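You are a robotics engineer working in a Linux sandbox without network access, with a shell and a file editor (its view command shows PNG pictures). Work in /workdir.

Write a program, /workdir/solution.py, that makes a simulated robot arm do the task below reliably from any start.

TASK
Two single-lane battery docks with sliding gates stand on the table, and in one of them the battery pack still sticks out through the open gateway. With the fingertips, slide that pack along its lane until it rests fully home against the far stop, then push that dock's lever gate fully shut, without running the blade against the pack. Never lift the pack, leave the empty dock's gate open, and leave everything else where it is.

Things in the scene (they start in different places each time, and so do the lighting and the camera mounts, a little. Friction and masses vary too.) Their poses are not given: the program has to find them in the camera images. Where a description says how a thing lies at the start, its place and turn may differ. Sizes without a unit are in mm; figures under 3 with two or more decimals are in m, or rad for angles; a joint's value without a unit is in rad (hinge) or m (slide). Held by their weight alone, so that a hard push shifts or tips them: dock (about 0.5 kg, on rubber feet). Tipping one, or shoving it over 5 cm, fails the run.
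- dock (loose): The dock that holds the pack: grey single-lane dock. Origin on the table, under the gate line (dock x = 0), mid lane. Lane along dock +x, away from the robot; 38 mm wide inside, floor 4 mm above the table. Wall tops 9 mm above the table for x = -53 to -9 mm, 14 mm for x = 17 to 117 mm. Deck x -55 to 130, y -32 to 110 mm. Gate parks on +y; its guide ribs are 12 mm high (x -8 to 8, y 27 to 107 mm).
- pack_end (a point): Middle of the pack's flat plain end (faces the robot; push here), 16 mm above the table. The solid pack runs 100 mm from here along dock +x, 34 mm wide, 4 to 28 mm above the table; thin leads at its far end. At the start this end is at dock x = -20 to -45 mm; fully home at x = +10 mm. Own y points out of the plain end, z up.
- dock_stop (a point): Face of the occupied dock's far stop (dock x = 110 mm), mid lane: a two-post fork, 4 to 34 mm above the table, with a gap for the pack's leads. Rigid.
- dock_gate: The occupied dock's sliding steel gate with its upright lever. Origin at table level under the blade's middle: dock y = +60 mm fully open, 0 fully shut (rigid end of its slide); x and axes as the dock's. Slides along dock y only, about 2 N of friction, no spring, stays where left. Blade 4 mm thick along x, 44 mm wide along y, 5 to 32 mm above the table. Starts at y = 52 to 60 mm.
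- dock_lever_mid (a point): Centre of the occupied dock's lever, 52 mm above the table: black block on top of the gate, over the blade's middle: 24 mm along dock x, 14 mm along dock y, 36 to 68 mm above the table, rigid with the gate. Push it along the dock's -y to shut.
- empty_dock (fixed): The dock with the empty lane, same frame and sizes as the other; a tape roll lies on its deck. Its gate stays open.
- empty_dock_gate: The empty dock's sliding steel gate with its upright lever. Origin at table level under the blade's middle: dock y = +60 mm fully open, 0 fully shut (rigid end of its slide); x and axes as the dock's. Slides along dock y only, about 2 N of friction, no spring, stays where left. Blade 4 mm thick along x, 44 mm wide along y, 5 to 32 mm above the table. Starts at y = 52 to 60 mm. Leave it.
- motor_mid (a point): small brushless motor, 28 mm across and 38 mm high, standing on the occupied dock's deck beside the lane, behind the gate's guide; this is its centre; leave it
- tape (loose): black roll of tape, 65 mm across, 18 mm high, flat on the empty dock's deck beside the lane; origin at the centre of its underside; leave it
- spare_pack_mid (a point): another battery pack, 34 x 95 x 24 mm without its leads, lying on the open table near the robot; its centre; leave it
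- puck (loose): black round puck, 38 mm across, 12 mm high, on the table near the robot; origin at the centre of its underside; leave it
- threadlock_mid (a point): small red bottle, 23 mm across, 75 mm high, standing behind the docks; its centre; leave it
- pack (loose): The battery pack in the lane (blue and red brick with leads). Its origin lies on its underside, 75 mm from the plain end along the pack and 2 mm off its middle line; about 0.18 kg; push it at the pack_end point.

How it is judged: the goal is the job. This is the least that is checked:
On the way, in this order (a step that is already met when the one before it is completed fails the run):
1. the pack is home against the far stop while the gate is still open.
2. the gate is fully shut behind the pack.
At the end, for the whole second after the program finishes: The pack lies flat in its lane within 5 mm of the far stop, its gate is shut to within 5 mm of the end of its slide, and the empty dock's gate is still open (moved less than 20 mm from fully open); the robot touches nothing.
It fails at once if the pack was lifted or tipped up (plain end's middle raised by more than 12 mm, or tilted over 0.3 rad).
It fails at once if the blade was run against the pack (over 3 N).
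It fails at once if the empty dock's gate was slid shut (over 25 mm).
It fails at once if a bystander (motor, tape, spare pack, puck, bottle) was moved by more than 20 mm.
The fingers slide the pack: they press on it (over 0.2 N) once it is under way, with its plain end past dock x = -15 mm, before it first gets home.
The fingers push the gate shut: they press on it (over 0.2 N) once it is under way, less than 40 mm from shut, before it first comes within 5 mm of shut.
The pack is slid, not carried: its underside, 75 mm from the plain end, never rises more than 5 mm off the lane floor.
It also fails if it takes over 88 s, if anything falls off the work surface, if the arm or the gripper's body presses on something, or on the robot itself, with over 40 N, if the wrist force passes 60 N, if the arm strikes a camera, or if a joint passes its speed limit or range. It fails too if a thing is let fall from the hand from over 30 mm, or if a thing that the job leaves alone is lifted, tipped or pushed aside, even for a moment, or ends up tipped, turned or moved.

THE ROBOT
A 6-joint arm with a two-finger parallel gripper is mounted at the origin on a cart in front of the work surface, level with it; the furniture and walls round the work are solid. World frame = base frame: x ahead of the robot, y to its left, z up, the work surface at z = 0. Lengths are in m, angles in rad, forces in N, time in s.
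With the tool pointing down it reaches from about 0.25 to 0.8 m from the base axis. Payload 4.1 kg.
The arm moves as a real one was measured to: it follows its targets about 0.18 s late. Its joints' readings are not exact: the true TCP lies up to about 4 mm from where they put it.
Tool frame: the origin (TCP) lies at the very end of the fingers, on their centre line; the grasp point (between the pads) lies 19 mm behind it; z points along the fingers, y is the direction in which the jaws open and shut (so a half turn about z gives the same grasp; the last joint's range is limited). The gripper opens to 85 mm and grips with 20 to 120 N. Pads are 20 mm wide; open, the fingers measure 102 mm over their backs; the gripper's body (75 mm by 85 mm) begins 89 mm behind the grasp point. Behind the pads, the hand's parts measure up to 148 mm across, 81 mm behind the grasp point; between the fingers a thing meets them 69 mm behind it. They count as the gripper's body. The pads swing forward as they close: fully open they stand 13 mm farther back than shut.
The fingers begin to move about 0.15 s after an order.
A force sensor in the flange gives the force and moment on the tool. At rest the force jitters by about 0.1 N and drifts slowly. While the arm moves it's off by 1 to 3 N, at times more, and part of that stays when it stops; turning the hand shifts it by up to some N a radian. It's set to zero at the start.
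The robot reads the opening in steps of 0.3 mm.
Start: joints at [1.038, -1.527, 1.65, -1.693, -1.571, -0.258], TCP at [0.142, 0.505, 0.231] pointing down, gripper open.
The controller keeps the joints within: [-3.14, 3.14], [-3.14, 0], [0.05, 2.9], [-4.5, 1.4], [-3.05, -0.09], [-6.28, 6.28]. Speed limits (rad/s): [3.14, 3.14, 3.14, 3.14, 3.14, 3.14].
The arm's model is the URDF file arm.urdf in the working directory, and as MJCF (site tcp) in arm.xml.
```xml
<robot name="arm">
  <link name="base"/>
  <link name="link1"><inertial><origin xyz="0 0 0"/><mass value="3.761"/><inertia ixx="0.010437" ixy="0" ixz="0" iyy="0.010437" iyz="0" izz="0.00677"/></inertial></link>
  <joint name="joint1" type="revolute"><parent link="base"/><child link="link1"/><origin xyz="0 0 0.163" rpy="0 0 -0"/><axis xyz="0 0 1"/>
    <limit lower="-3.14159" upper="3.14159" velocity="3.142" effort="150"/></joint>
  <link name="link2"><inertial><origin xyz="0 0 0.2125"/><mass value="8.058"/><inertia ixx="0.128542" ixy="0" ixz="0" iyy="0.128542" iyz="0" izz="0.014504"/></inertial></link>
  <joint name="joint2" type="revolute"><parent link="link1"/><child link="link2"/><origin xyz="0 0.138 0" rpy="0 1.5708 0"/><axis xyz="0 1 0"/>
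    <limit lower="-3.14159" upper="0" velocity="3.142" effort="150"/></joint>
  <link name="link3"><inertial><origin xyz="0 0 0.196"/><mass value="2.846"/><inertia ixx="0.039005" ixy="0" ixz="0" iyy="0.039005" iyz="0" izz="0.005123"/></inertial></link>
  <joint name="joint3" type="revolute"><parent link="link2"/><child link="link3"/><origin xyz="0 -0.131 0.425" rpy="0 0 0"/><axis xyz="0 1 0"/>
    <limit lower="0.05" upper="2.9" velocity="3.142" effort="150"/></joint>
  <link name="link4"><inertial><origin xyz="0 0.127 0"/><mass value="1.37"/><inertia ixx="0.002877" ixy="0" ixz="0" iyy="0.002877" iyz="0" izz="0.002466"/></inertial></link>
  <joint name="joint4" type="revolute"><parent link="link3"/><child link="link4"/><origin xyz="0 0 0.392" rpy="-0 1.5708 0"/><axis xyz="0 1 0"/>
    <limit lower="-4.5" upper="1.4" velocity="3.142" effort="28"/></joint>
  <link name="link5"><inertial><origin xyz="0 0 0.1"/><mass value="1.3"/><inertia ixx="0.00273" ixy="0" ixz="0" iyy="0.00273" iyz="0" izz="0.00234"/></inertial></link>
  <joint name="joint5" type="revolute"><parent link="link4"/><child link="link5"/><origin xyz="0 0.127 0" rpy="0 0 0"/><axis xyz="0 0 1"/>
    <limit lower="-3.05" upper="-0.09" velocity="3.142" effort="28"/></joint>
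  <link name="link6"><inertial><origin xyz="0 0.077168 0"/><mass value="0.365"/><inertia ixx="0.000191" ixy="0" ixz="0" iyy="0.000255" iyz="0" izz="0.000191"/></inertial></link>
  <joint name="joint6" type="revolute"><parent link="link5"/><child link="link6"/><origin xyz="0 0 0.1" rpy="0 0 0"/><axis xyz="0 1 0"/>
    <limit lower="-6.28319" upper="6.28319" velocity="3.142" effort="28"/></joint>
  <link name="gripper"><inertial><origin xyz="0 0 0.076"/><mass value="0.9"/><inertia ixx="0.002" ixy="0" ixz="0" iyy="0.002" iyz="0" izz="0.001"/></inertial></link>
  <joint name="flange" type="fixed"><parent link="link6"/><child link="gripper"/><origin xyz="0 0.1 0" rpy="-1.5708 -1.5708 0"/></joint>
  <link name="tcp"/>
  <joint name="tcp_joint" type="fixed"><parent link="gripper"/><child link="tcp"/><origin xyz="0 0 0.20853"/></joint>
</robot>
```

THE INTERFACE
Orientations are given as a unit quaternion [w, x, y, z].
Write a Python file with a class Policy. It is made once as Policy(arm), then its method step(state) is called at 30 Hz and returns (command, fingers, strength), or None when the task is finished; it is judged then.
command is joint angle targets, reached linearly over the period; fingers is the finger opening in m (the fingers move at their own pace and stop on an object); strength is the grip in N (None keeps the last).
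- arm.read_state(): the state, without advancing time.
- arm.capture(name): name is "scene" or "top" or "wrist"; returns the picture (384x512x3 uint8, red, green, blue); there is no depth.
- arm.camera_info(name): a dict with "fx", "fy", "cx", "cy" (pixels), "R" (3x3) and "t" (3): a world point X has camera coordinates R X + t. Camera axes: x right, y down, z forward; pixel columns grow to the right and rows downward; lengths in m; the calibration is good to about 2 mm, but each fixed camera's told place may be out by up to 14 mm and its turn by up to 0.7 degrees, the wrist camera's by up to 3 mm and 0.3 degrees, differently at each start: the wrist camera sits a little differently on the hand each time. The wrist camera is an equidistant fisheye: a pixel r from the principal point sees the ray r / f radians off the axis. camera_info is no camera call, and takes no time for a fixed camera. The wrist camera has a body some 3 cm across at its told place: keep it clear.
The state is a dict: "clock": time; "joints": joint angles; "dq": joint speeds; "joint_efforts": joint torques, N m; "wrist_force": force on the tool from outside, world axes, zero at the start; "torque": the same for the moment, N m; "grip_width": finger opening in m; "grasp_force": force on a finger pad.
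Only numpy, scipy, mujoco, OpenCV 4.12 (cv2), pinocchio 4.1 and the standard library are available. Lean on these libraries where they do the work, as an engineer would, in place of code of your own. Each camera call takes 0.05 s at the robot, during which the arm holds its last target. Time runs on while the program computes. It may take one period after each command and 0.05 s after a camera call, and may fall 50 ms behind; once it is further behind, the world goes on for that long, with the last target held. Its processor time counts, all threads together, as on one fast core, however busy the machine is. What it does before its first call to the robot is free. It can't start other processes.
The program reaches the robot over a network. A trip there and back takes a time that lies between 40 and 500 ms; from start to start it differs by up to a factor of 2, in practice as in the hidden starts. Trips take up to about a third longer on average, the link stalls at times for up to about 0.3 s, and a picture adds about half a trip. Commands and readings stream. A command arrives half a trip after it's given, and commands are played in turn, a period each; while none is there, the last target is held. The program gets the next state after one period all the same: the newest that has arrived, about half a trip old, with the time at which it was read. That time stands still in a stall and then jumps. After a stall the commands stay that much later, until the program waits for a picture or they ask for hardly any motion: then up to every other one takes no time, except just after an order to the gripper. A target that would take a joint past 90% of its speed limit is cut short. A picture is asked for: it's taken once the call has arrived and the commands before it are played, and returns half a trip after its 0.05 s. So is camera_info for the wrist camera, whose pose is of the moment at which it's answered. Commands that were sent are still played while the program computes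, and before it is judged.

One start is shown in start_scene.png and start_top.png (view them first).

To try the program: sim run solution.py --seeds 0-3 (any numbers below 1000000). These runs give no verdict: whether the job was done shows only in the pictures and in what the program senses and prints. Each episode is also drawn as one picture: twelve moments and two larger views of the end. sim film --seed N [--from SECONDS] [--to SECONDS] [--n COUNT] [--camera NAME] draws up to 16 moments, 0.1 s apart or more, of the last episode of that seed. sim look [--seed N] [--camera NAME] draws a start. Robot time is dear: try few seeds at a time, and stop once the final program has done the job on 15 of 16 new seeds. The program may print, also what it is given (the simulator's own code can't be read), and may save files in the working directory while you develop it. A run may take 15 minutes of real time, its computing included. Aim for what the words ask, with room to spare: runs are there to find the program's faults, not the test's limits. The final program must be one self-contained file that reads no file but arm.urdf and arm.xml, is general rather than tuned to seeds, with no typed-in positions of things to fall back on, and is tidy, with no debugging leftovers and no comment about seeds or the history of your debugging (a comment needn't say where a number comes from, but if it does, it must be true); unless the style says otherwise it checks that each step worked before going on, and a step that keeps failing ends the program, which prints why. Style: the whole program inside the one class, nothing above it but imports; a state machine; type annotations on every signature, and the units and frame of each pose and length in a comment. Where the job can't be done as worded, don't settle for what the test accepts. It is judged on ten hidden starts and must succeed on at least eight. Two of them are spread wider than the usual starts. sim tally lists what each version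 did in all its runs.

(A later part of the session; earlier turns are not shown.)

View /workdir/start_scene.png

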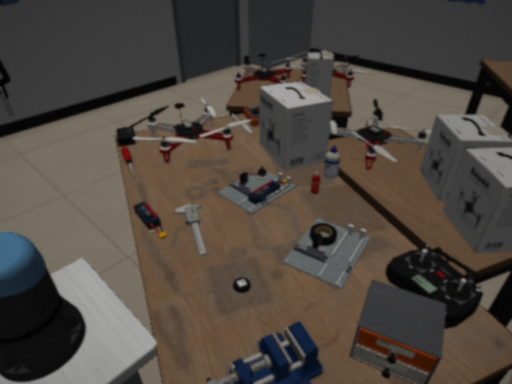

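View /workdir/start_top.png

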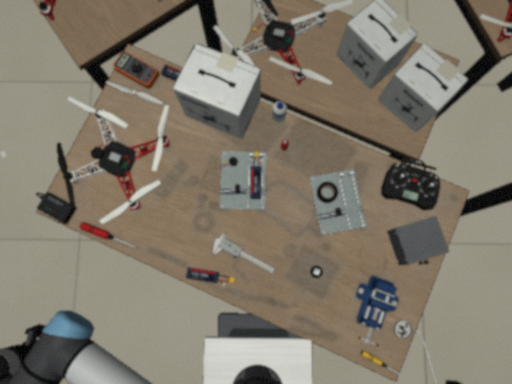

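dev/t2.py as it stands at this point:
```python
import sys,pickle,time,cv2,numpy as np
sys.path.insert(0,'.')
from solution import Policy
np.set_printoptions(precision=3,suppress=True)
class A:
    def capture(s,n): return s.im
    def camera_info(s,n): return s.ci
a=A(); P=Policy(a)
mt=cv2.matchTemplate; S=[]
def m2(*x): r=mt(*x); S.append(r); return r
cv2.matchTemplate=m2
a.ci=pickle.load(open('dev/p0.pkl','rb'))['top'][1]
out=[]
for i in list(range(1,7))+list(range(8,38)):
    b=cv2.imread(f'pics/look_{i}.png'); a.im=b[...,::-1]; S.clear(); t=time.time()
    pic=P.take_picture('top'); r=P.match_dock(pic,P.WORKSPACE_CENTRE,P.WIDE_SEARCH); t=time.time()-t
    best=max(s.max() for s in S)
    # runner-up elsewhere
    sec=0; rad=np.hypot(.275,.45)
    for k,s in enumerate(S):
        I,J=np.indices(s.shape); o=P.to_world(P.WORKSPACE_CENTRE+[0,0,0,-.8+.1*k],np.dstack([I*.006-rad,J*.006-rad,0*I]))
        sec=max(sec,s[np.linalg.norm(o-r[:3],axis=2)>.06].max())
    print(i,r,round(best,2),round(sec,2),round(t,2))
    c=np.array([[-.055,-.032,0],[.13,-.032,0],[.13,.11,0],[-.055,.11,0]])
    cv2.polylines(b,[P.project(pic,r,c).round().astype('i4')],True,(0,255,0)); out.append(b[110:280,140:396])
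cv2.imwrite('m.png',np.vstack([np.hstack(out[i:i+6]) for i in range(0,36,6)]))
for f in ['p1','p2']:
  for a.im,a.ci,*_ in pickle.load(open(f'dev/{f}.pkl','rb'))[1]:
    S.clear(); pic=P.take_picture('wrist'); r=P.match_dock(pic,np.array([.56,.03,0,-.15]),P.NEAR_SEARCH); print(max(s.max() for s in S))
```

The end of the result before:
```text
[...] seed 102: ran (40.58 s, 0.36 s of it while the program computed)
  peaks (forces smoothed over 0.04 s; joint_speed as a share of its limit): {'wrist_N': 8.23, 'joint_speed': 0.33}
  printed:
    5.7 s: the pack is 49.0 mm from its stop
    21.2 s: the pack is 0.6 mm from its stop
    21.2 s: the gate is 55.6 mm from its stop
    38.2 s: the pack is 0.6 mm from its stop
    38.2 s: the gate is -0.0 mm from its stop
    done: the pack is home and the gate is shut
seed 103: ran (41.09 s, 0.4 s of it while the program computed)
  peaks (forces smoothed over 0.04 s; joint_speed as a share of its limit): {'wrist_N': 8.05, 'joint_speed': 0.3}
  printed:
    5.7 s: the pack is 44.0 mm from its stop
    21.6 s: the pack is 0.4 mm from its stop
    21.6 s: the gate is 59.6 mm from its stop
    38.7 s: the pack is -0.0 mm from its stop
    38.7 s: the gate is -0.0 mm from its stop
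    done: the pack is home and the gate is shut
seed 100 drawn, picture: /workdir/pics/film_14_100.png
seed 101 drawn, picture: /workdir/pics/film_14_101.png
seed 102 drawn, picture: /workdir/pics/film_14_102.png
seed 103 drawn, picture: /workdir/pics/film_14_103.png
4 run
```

```bash
cd /workdir; python - <<'E'
import pickle,numpy as np,cv2
d=pickle.load(open('dev/p0.pkl','rb'))
a=cv2.resize(d['top'][0][80:240,40:200,::-1],None,fx=5,fy=5,interpolation=cv2.INTER_CUBIC)
b=cv2.resize(d['scene'][0][50:210,110:270,::-1],None,fx=5,fy=5,interpolation=cv2.INTER_CUBIC)
cv2.imwrite('m.png',np.hstack([a,b]))
E
```

View /workdir/m.png

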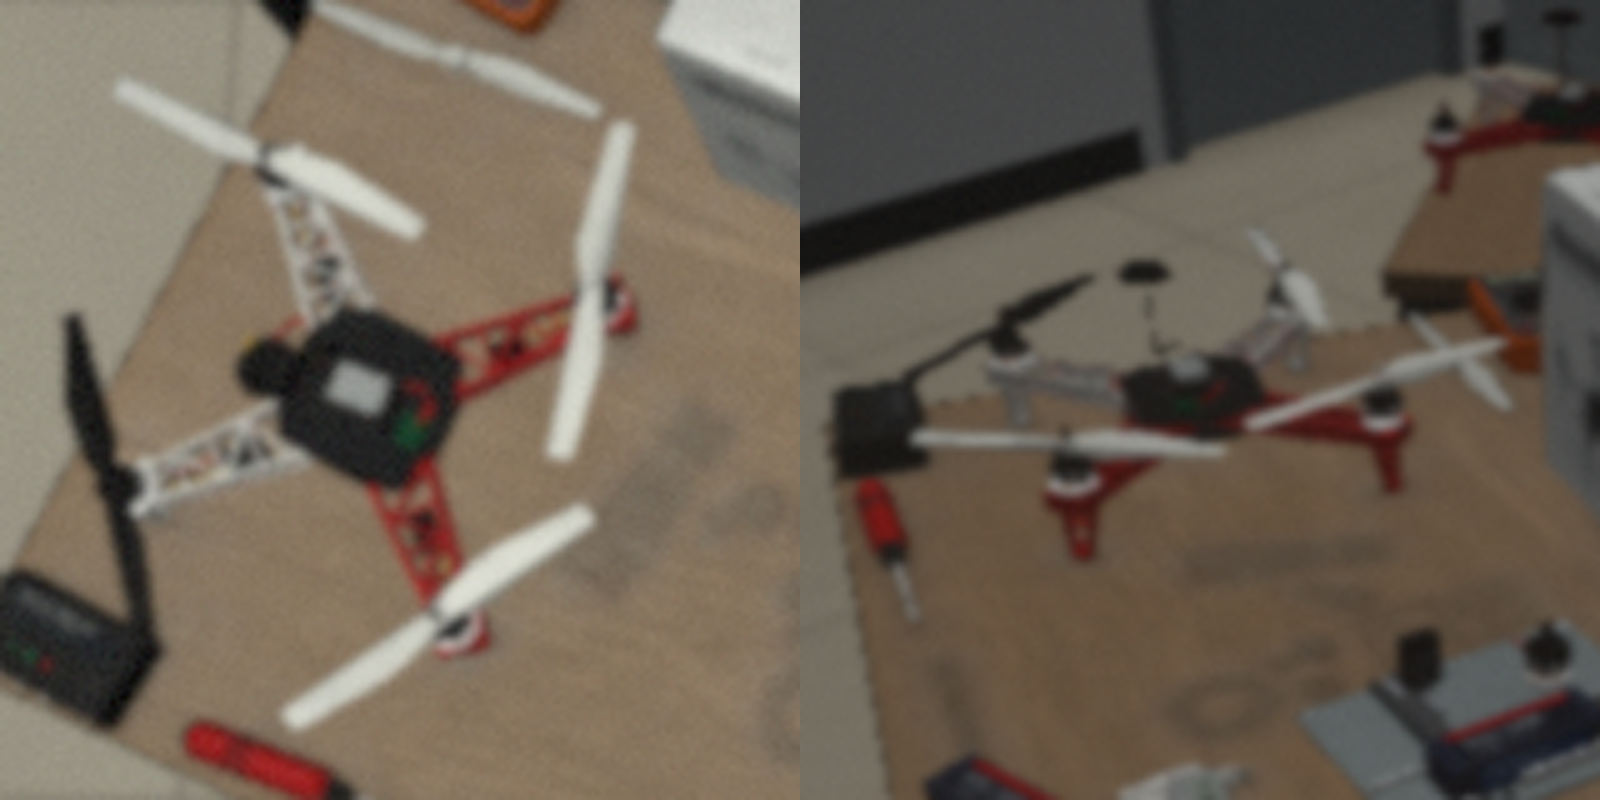

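```bash
cd /workdir; python - <<'E'
import pickle,numpy as np
d=pickle.load(open('dev/p0.pkl','rb'))
for n,a,b in [('tip near dock',(590,513),(1225,451)),('tip2',(559,460),(1247,424)),('tip3',(622,122),(1502,344)),('hub',(435,613),(1068,438)),('mast',(265,365),(1143,271)),('foot',(478,645),(1083,555))]:
    A=np.zeros((3,3));B=np.zeros(3)
    for ci,uv in [(d['top'][1],(a[0]/5+39.6,a[1]/5+79.6)),(d['scene'][1],((b[0]-800)/5+109.6,b[1]/5+49.6))]:
        v=ci['R'].T@[(uv[0]-ci['cx'])/ci['fx'],(uv[1]-ci['cy'])/ci['fy'],1]; v/=np.linalg.norm(v); c=-ci['R'].T@ci['t']; M=np.eye(3)-np.outer(v,v); A+=M; B+=M@c
    print(n,np.linalg.solve(A,B).round(3))
E
```

```text
tip near dock [0.61  0.294 0.089]
tip2 [0.642 0.312 0.09 ]
tip3 [0.851 0.284 0.083]
hub [0.551 0.38  0.092]
mast [0.684 0.467 0.142]
foot [0.544 0.377 0.01 ]
```

```bash
cd /workdir; cat > dev/t5.py <<'E'
import sys,pickle,cv2,numpy as np
exec(open('solution.py').read())
np.set_printoptions(precision=0,suppress=True)
class A:
    def capture(s,n): return s.im
    def camera_info(s,n): return s.ci
a=A(); P=Policy(a); d=pickle.load(open('dev/p0.pkl','rb')); a.ci=ci=d['top'][1]
ref=cv2.imread('pics/look_1.png',0); T=ref[172:200,128:163]
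def back(u,v,z):
    r=ci['R'].T@[(u-ci['cx'])/ci['fx'],(v-ci['cy'])/ci['fy'],1]; c=-ci['R'].T@ci['t']; return c+r*(z-c[2])/r[2]
S=Policy.Search((.12,.13),.4,.004,.04,0.,.3)
for i in list(range(1,7))+list(range(8,38)):
    b=cv2.imread(f'pics/look_{i}.png'); a.im=b[...,::-1]; g=cv2.imread(f'pics/look_{i}.png',0)
    m=cv2.matchTemplate(g[150:225,105:190],T,cv2.TM_CCOEFF_NORMED); _,sc,_,l=cv2.minMaxLoc(m); du,dv=l[0]+105-128,l[1]+150-172
    tip=back(157.6+du,182.2+dv,.085); pic=P.take_picture('top'); P.dock=P.match_dock(pic,np.array([.55,.14,0,0]),S)
    print(i,round(sc,2),P.dock*[1e3,1e3,0,57.3],'tip in dock',P.to_dock(tip)*1e3)
E
python dev/t5.py
```

```text
1 1.0 [547.  12.   0. -14.] tip in dock [ -2. 289.  85.]
2 0.99 [585. 226.   0.  -2.] tip in dock [43. 96. 85.]
3 0.97 [567.  47.   0.  -9.] tip in dock [ 12. 257.  85.]
4 0.98 [577. 114.   0.  -9.] tip in dock [ 12. 186.  85.]
5 0.98 [491. 196.   0. -11.] tip in dock [ 73. 137.  85.]
6 0.98 [544. 173.   0. -11.] tip in dock [ 40. 137.  85.]
8 0.99 [569. 190.   0.  -5.] tip in dock [ 58. 121.  85.]
9 0.98 [595. 193.   0.  11.] tip in dock [ 57. 133.  85.]
10 0.99 [530. 129.   0.   7.] tip in dock [ 95. 172.  85.]
11 0.99 [589.  11.   0.   7.] tip in dock [ 69. 268.  85.]
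12 0.99 [593.  59.   0.  -9.] tip in dock [-22. 263.  85.]
13 0.99 [489. 179.   0. -14.] tip in dock [ 83. 147.  85.]
14 0.98 [552. 167.   0. -14.] tip in dock [ 41. 152.  85.]
15 0.98 [623.  88.   0. -14.] tip in dock [-42. 207.  85.]
16 0.99 [588. 119.   0.   7.] tip in dock [ 30. 186.  85.]
17 0.99 [571.  60.   0. -14.] tip in dock [-13. 246.  85.]
18 0.99 [585. 105.   0.  11.] tip in dock [ 77. 177.  85.]
19 0.99 [616. 100.   0.  -2.] tip in dock [  1. 208.  85.]
20 0.98 [471. 188.   0.   2.] tip in dock [149.  94.  85.]
21 0.99 [536. 155.   0.   2.] tip in dock [ 77. 147.  85.]
22 0.98 [527.  96.   0.  14.] tip in dock [137. 196.  85.]
23 0.99 [558.  75.   0. -14.] tip in dock [ -6. 244.  85.]
24 0.99 [566. 113.   0.   9.] tip in dock [ 67. 174.  85.]
25 0.99 [564.  49.   0. -14.] tip in dock [  7. 281.  85.]
26 0.99 [595. 146.   0. -11.] tip in dock [  6. 152.  85.]
27 0.99 [545.  39.   0.  -5.] tip in dock [ 67. 282.  85.]
28 0.98 [579. 163.   0.   7.] tip in dock [ 51. 137.  85.]
29 0.99 [561.  40.   0.  -9.] tip in dock [ 34. 284.  85.]
30 0.99 [555. 232.   0. -11.] tip in dock [ 38. 106.  85.]
31 0.99 [546. 163.   0.  -2.] tip in dock [ 50. 138.  85.]
32 0.99 [549.  43.   0.  -0.] tip in dock [ 85. 251.  85.]
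33 0.99 [562.  97.   0.  -9.] tip in dock [ 28. 222.  85.]
34 0.99 [512. 100.   0.   5.] tip in dock [118. 205.  85.]
35 0.99 [522. 122.   0.   2.] tip in dock [ 77. 162.  85.]
36 0.98 [542. 184.   0.  -7.] tip in dock [ 64. 133.  85.]
37 0.99 [553. 103.   0.  11.] tip in dock [106. 188.  85.]
```

```bash
cd /workdir; sim run solution.py --seeds 104-109
```

```text
seed 104: ran (41.71 s, 0.35 s of it while the program computed)
  peaks (forces smoothed over 0.04 s; joint_speed as a share of its limit): {'wrist_N': 8.92, 'joint_speed': 0.38}
  printed:
    6.0 s: the pack is 34.8 mm from its stop
    21.0 s: the pack is 0.4 mm from its stop
    21.0 s: the gate is 53.0 mm from its stop
    38.8 s: the pack is 0.2 mm from its stop
    38.8 s: the gate is -0.0 mm from its stop
    done: the pack is home and the gate is shut
seed 105: ran (41.91 s, 0.35 s of it while the program computed)
  peaks (forces smoothed over 0.04 s; joint_speed as a share of its limit): {'wrist_N': 8.5, 'joint_speed': 0.37}
  printed:
    5.8 s: the pack is 48.0 mm from its stop
    21.8 s: the pack is 0.6 mm from its stop
    21.8 s: the gate is 54.4 mm from its stop
    39.2 s: the pack is 0.4 mm from its stop
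    39.2 s: the gate is -0.2 mm from its stop
    done: the pack is home and the gate is shut
seed 106: ran (42.33 s, 0.33 s of it while the program computed)
  peaks (forces smoothed over 0.04 s; joint_speed as a share of its limit): {'wrist_N': 7.95, 'joint_speed': 0.36}
  printed:
    5.9 s: the pack is 53.8 mm from its stop
    22.5 s: the pack is 0.6 mm from its stop
    22.5 s: the gate is 58.6 mm from its stop
    39.7 s: the pack is 0.4 mm from its stop
    39.7 s: the gate is 0.6 mm from its stop
    done: the pack is home and the gate is shut
seed 107: ran (41.38 s, 0.3 s of it while the program computed)
  peaks (forces smoothed over 0.04 s; joint_speed as a share of its limit): {'wrist_N': 7.35, 'joint_speed': 0.34}
  printed:
    6.0 s: the pack is 35.0 mm from its stop
    20.6 s: the pack is 0.6 mm from its stop
    20.6 s: the gate is 55.0 mm from its stop
    38.4 s: the pack is 0.6 mm from its stop
    38.4 s: the gate is 0.4 mm from its stop
    done: the pack is home and the gate is shut
seed 108: ran (41.38 s, 0.38 s of it while the program computed)
  peaks (forces smoothed over 0.04 s; joint_speed as a share of its limit): {'wrist_N': 8.39, 'joint_speed': 0.35}
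  printed:
    5.8 s: the pack is 40.0 mm from its stop
    20.8 s: the pack is 0.6 mm from its stop
    20.8 s: the gate is 57.0 mm from its stop
    38.7 s: the pack is 0.4 mm from its stop
    38.7 s: the gate is -0.0 mm from its stop
    done: the pack is home and the gate is shut
seed 109: ran (41.27 s, 0.23 s of it while the program computed)
  peaks (forces smoothed over 0.04 s; joint_speed as a share of its limit): {'wrist_N': 9.83, 'joint_speed': 0.34}
  printed:
    5.9 s: the pack is 30.0 mm from its stop
    21.3 s: the pack is 0.4 mm from its stop
    21.3 s: the gate is 53.4 mm from its stop
    38.4 s: the pack is -0.0 mm from its stop
    38.4 s: the gate is 0.4 mm from its stop
    done: the pack is home and the gate is shut
seed 104 drawn, picture: /workdir/pics/film_20_104.png
seed 105 drawn, picture: /workdir/pics/film_20_105.png
seed 106 drawn, picture: /workdir/pics/film_20_106.png
seed 107 drawn, picture: /workdir/pics/film_20_107.png
seed 108 drawn, picture: /workdir/pics/film_20_108.png
seed 109 drawn, picture: /workdir/pics/film_20_109.png
6 run
```

```bash
cd /workdir; sim run solution.py --seeds 110-115; sim tally solution.py; python - <<'E'
import cv2,glob,numpy as np
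W=[];T=[]
for s in range(100,116):
    a=cv2.imread(glob.glob(f'pics/film_*_{s}.png')[0]); w=a[740:940,120:420].copy(); cv2.putText(w,str(s),(4,14),0,.5,(0,255,255)); W.append(cv2.resize(w,(384,256)))
    T.append(np.hstack([cv2.resize(a[60:190,80:260],None,fx=2,fy=2),cv2.resize(a[510:640,980:1160],None,fx=2,fy=2)]))
cv2.imwrite('m.png',np.vstack([np.hstack(W[i:i+4]) for i in range(0,16,4)]))
cv2.imwrite('m2.png',np.vstack([np.hstack(T[i:i+2]) for i in range(0,16,2)]))
E
```

View /workdir/m.png

View /workdir/m2.png

```text
seed 110: ran (42.26 s, 0.42 s of it while the program computed)
  peaks (forces smoothed over 0.04 s; joint_speed as a share of its limit): {'wrist_N': 6.31, 'joint_speed': 0.3}
  printed:
    8.2 s: the pack is 44.2 mm from its stop
    23.5 s: the pack is 0.6 mm from its stop
    23.5 s: the gate is 52.2 mm from its stop
    39.8 s: the pack is 0.4 mm from its stop
    39.8 s: the gate is 0.4 mm from its stop
    done: the pack is home and the gate is shut
seed 111: ran (43.46 s, 0.36 s of it while the program computed)
  peaks (forces smoothed over 0.04 s; joint_speed as a share of its limit): {'wrist_N': 9.06, 'joint_speed': 0.36}
  printed:
    6.0 s: the pack is 46.0 mm from its stop
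    22.3 s: the pack is 0.6 mm from its stop
    22.3 s: the gate is 56.8 mm from its stop
    40.5 s: the pack is 0.6 mm from its stop
    40.5 s: the gate is 0.4 mm from its stop
    done: the pack is home and the gate is shut
seed 112: ran (42.43 s, 0.3 s of it while the program computed)
  peaks (forces smoothed over 0.04 s; joint_speed as a share of its limit): {'wrist_N': 9.12, 'joint_speed': 0.4}
  printed:
    6.0 s: the pack is 37.2 mm from its stop
    21.5 s: the pack is 0.6 mm from its stop
    21.5 s: the gate is 54.8 mm from its stop
    39.5 s: the pack is 0.6 mm from its stop
    39.5 s: the gate is -0.0 mm from its stop
    done: the pack is home and the gate is shut
seed 113: ran (41.43 s, 0.3 s of it while the program computed)
  peaks (forces smoothed over 0.04 s; joint_speed as a share of its limit): {'wrist_N': 10.14, 'joint_speed': 0.27}
  printed:
    5.9 s: the pack is 37.2 mm from its stop
    21.7 s: the pack is 0.6 mm from its stop
    21.7 s: the gate is 52.0 mm from its stop
    38.6 s: the pack is 0.2 mm from its stop
    38.6 s: the gate is 0.2 mm from its stop
    done: the pack is home and the gate is shut
seed 114: ran (46.17 s, 0.39 s of it while the program computed)
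  peaks (forces smoothed over 0.04 s; joint_speed as a share of its limit): {'wrist_N': 12.36, 'joint_speed': 0.46}
  printed:
    9.1 s: the pack is 52.4 mm from its stop
    26.2 s: the pack is 0.4 mm from its stop
    26.2 s: the gate is 53.6 mm from its stop
    43.3 s: the pack is -0.0 mm from its stop
    43.3 s: the gate is 0.4 mm from its stop
    done: the pack is home and the gate is shut
seed 115: ran (40.38 s, 0.27 s of it while the program computed)
  peaks (forces smoothed over 0.04 s; joint_speed as a share of its limit): {'wrist_N': 7.45, 'joint_speed': 0.41}
  printed:
    5.8 s: the pack is 44.4 mm from its stop
    21.0 s: the pack is 0.6 mm from its stop
    21.0 s: the gate is 52.8 mm from its stop
    37.6 s: the pack is 0.4 mm from its stop
    37.6 s: the gate is 0.8 mm from its stop
    done: the pack is home and the gate is shut
seed 110 drawn, picture: /workdir/pics/film_26_110.png
seed 111 drawn, picture: /workdir/pics/film_26_111.png
seed 112 drawn, picture: /workdir/pics/film_26_112.png
seed 113 drawn, picture: /workdir/pics/film_26_113.png
seed 114 drawn, picture: /workdir/pics/film_26_114.png
seed 115 drawn, picture: /workdir/pics/film_26_115.png
6 run
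version 1, dev/p0.py: 1 runs, on seeds 0; peak wrist force 0 N, highest fall 0 mm, largest shift of a thing to be left alone 0 mm
version 2, dev/p1.py: 1 runs, on seeds 0; peak wrist force 0 N, highest fall 0 mm, largest shift of a thing to be left alone 0 mm
version 3, dev/p2.py: 1 runs, on seeds 0; peak wrist force 6 N, highest fall 0 mm, largest shift of a thing to be left alone 3 mm
version 4, dev/run.py: 2 runs, on seeds 4,9; peak wrist force 9 N, highest fall 0 mm, largest shift of a thing to be left alone 0 mm
version 5, dev/run.py: 4 runs, on seeds 9,11,20,28; peak wrist force 9 N, highest fall 0 mm, largest shift of a thing to be left alone 0 mm
version 6, dev/run2.py: 1 runs, on seeds 2; peak wrist force 9 N, highest fall 0 mm, largest shift of a thing to be left alone 0 mm
version 7, solution.py as it stands: 16 runs, on seeds 100-115; peak wrist force 13 N, highest fall 0 mm, largest shift of a thing to be left alone 0 mm
```

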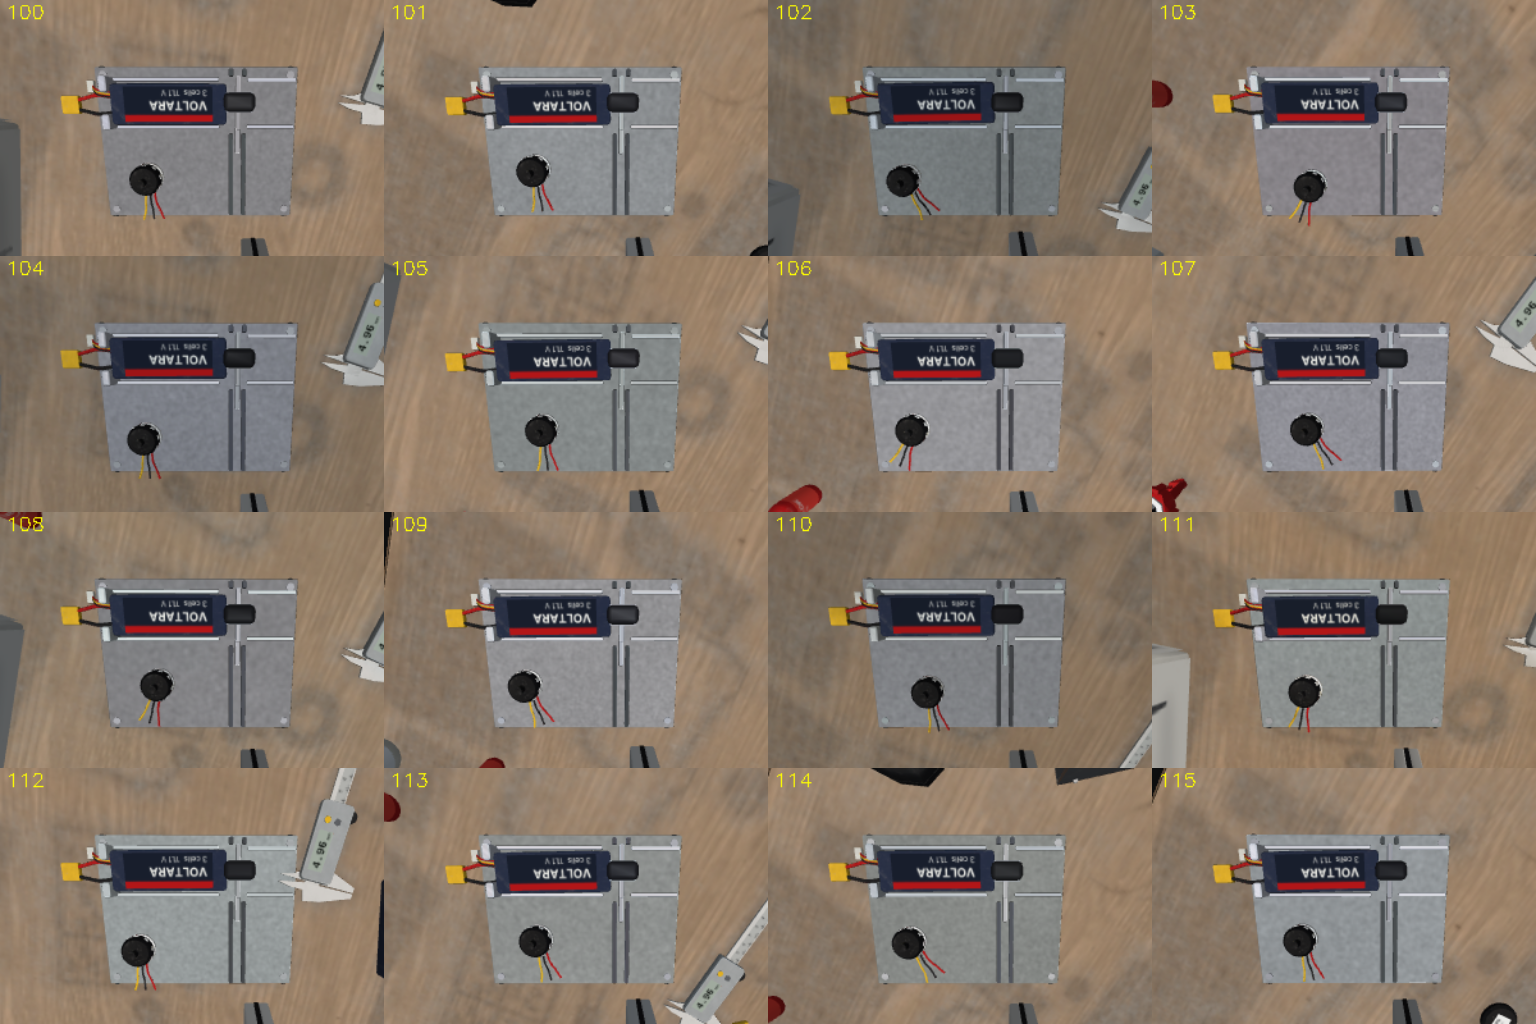

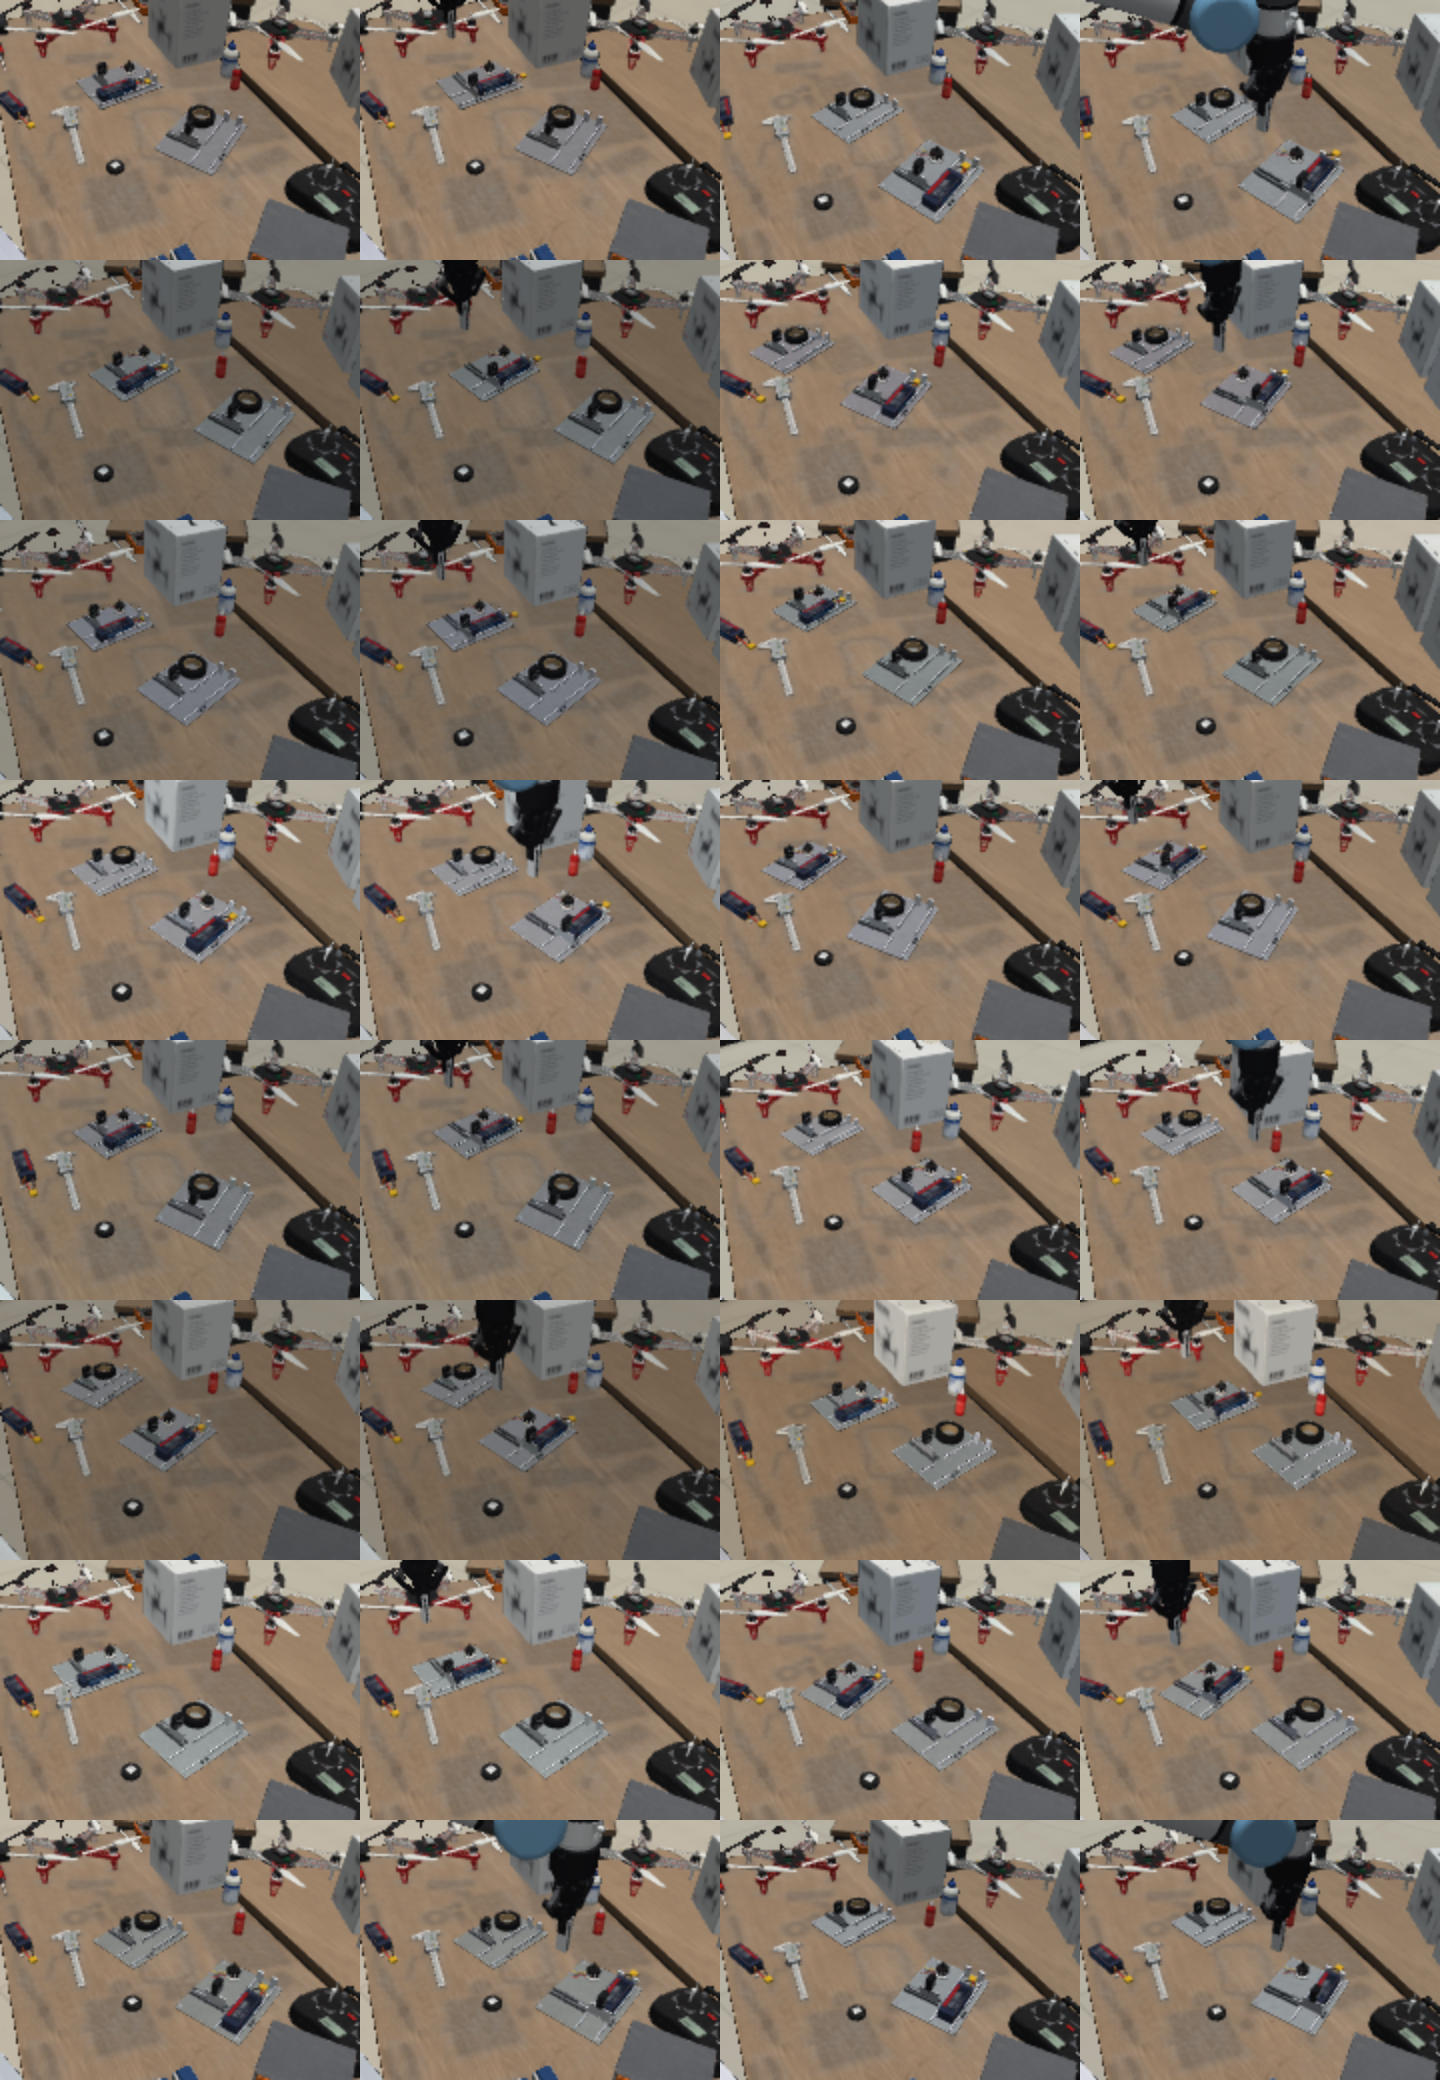

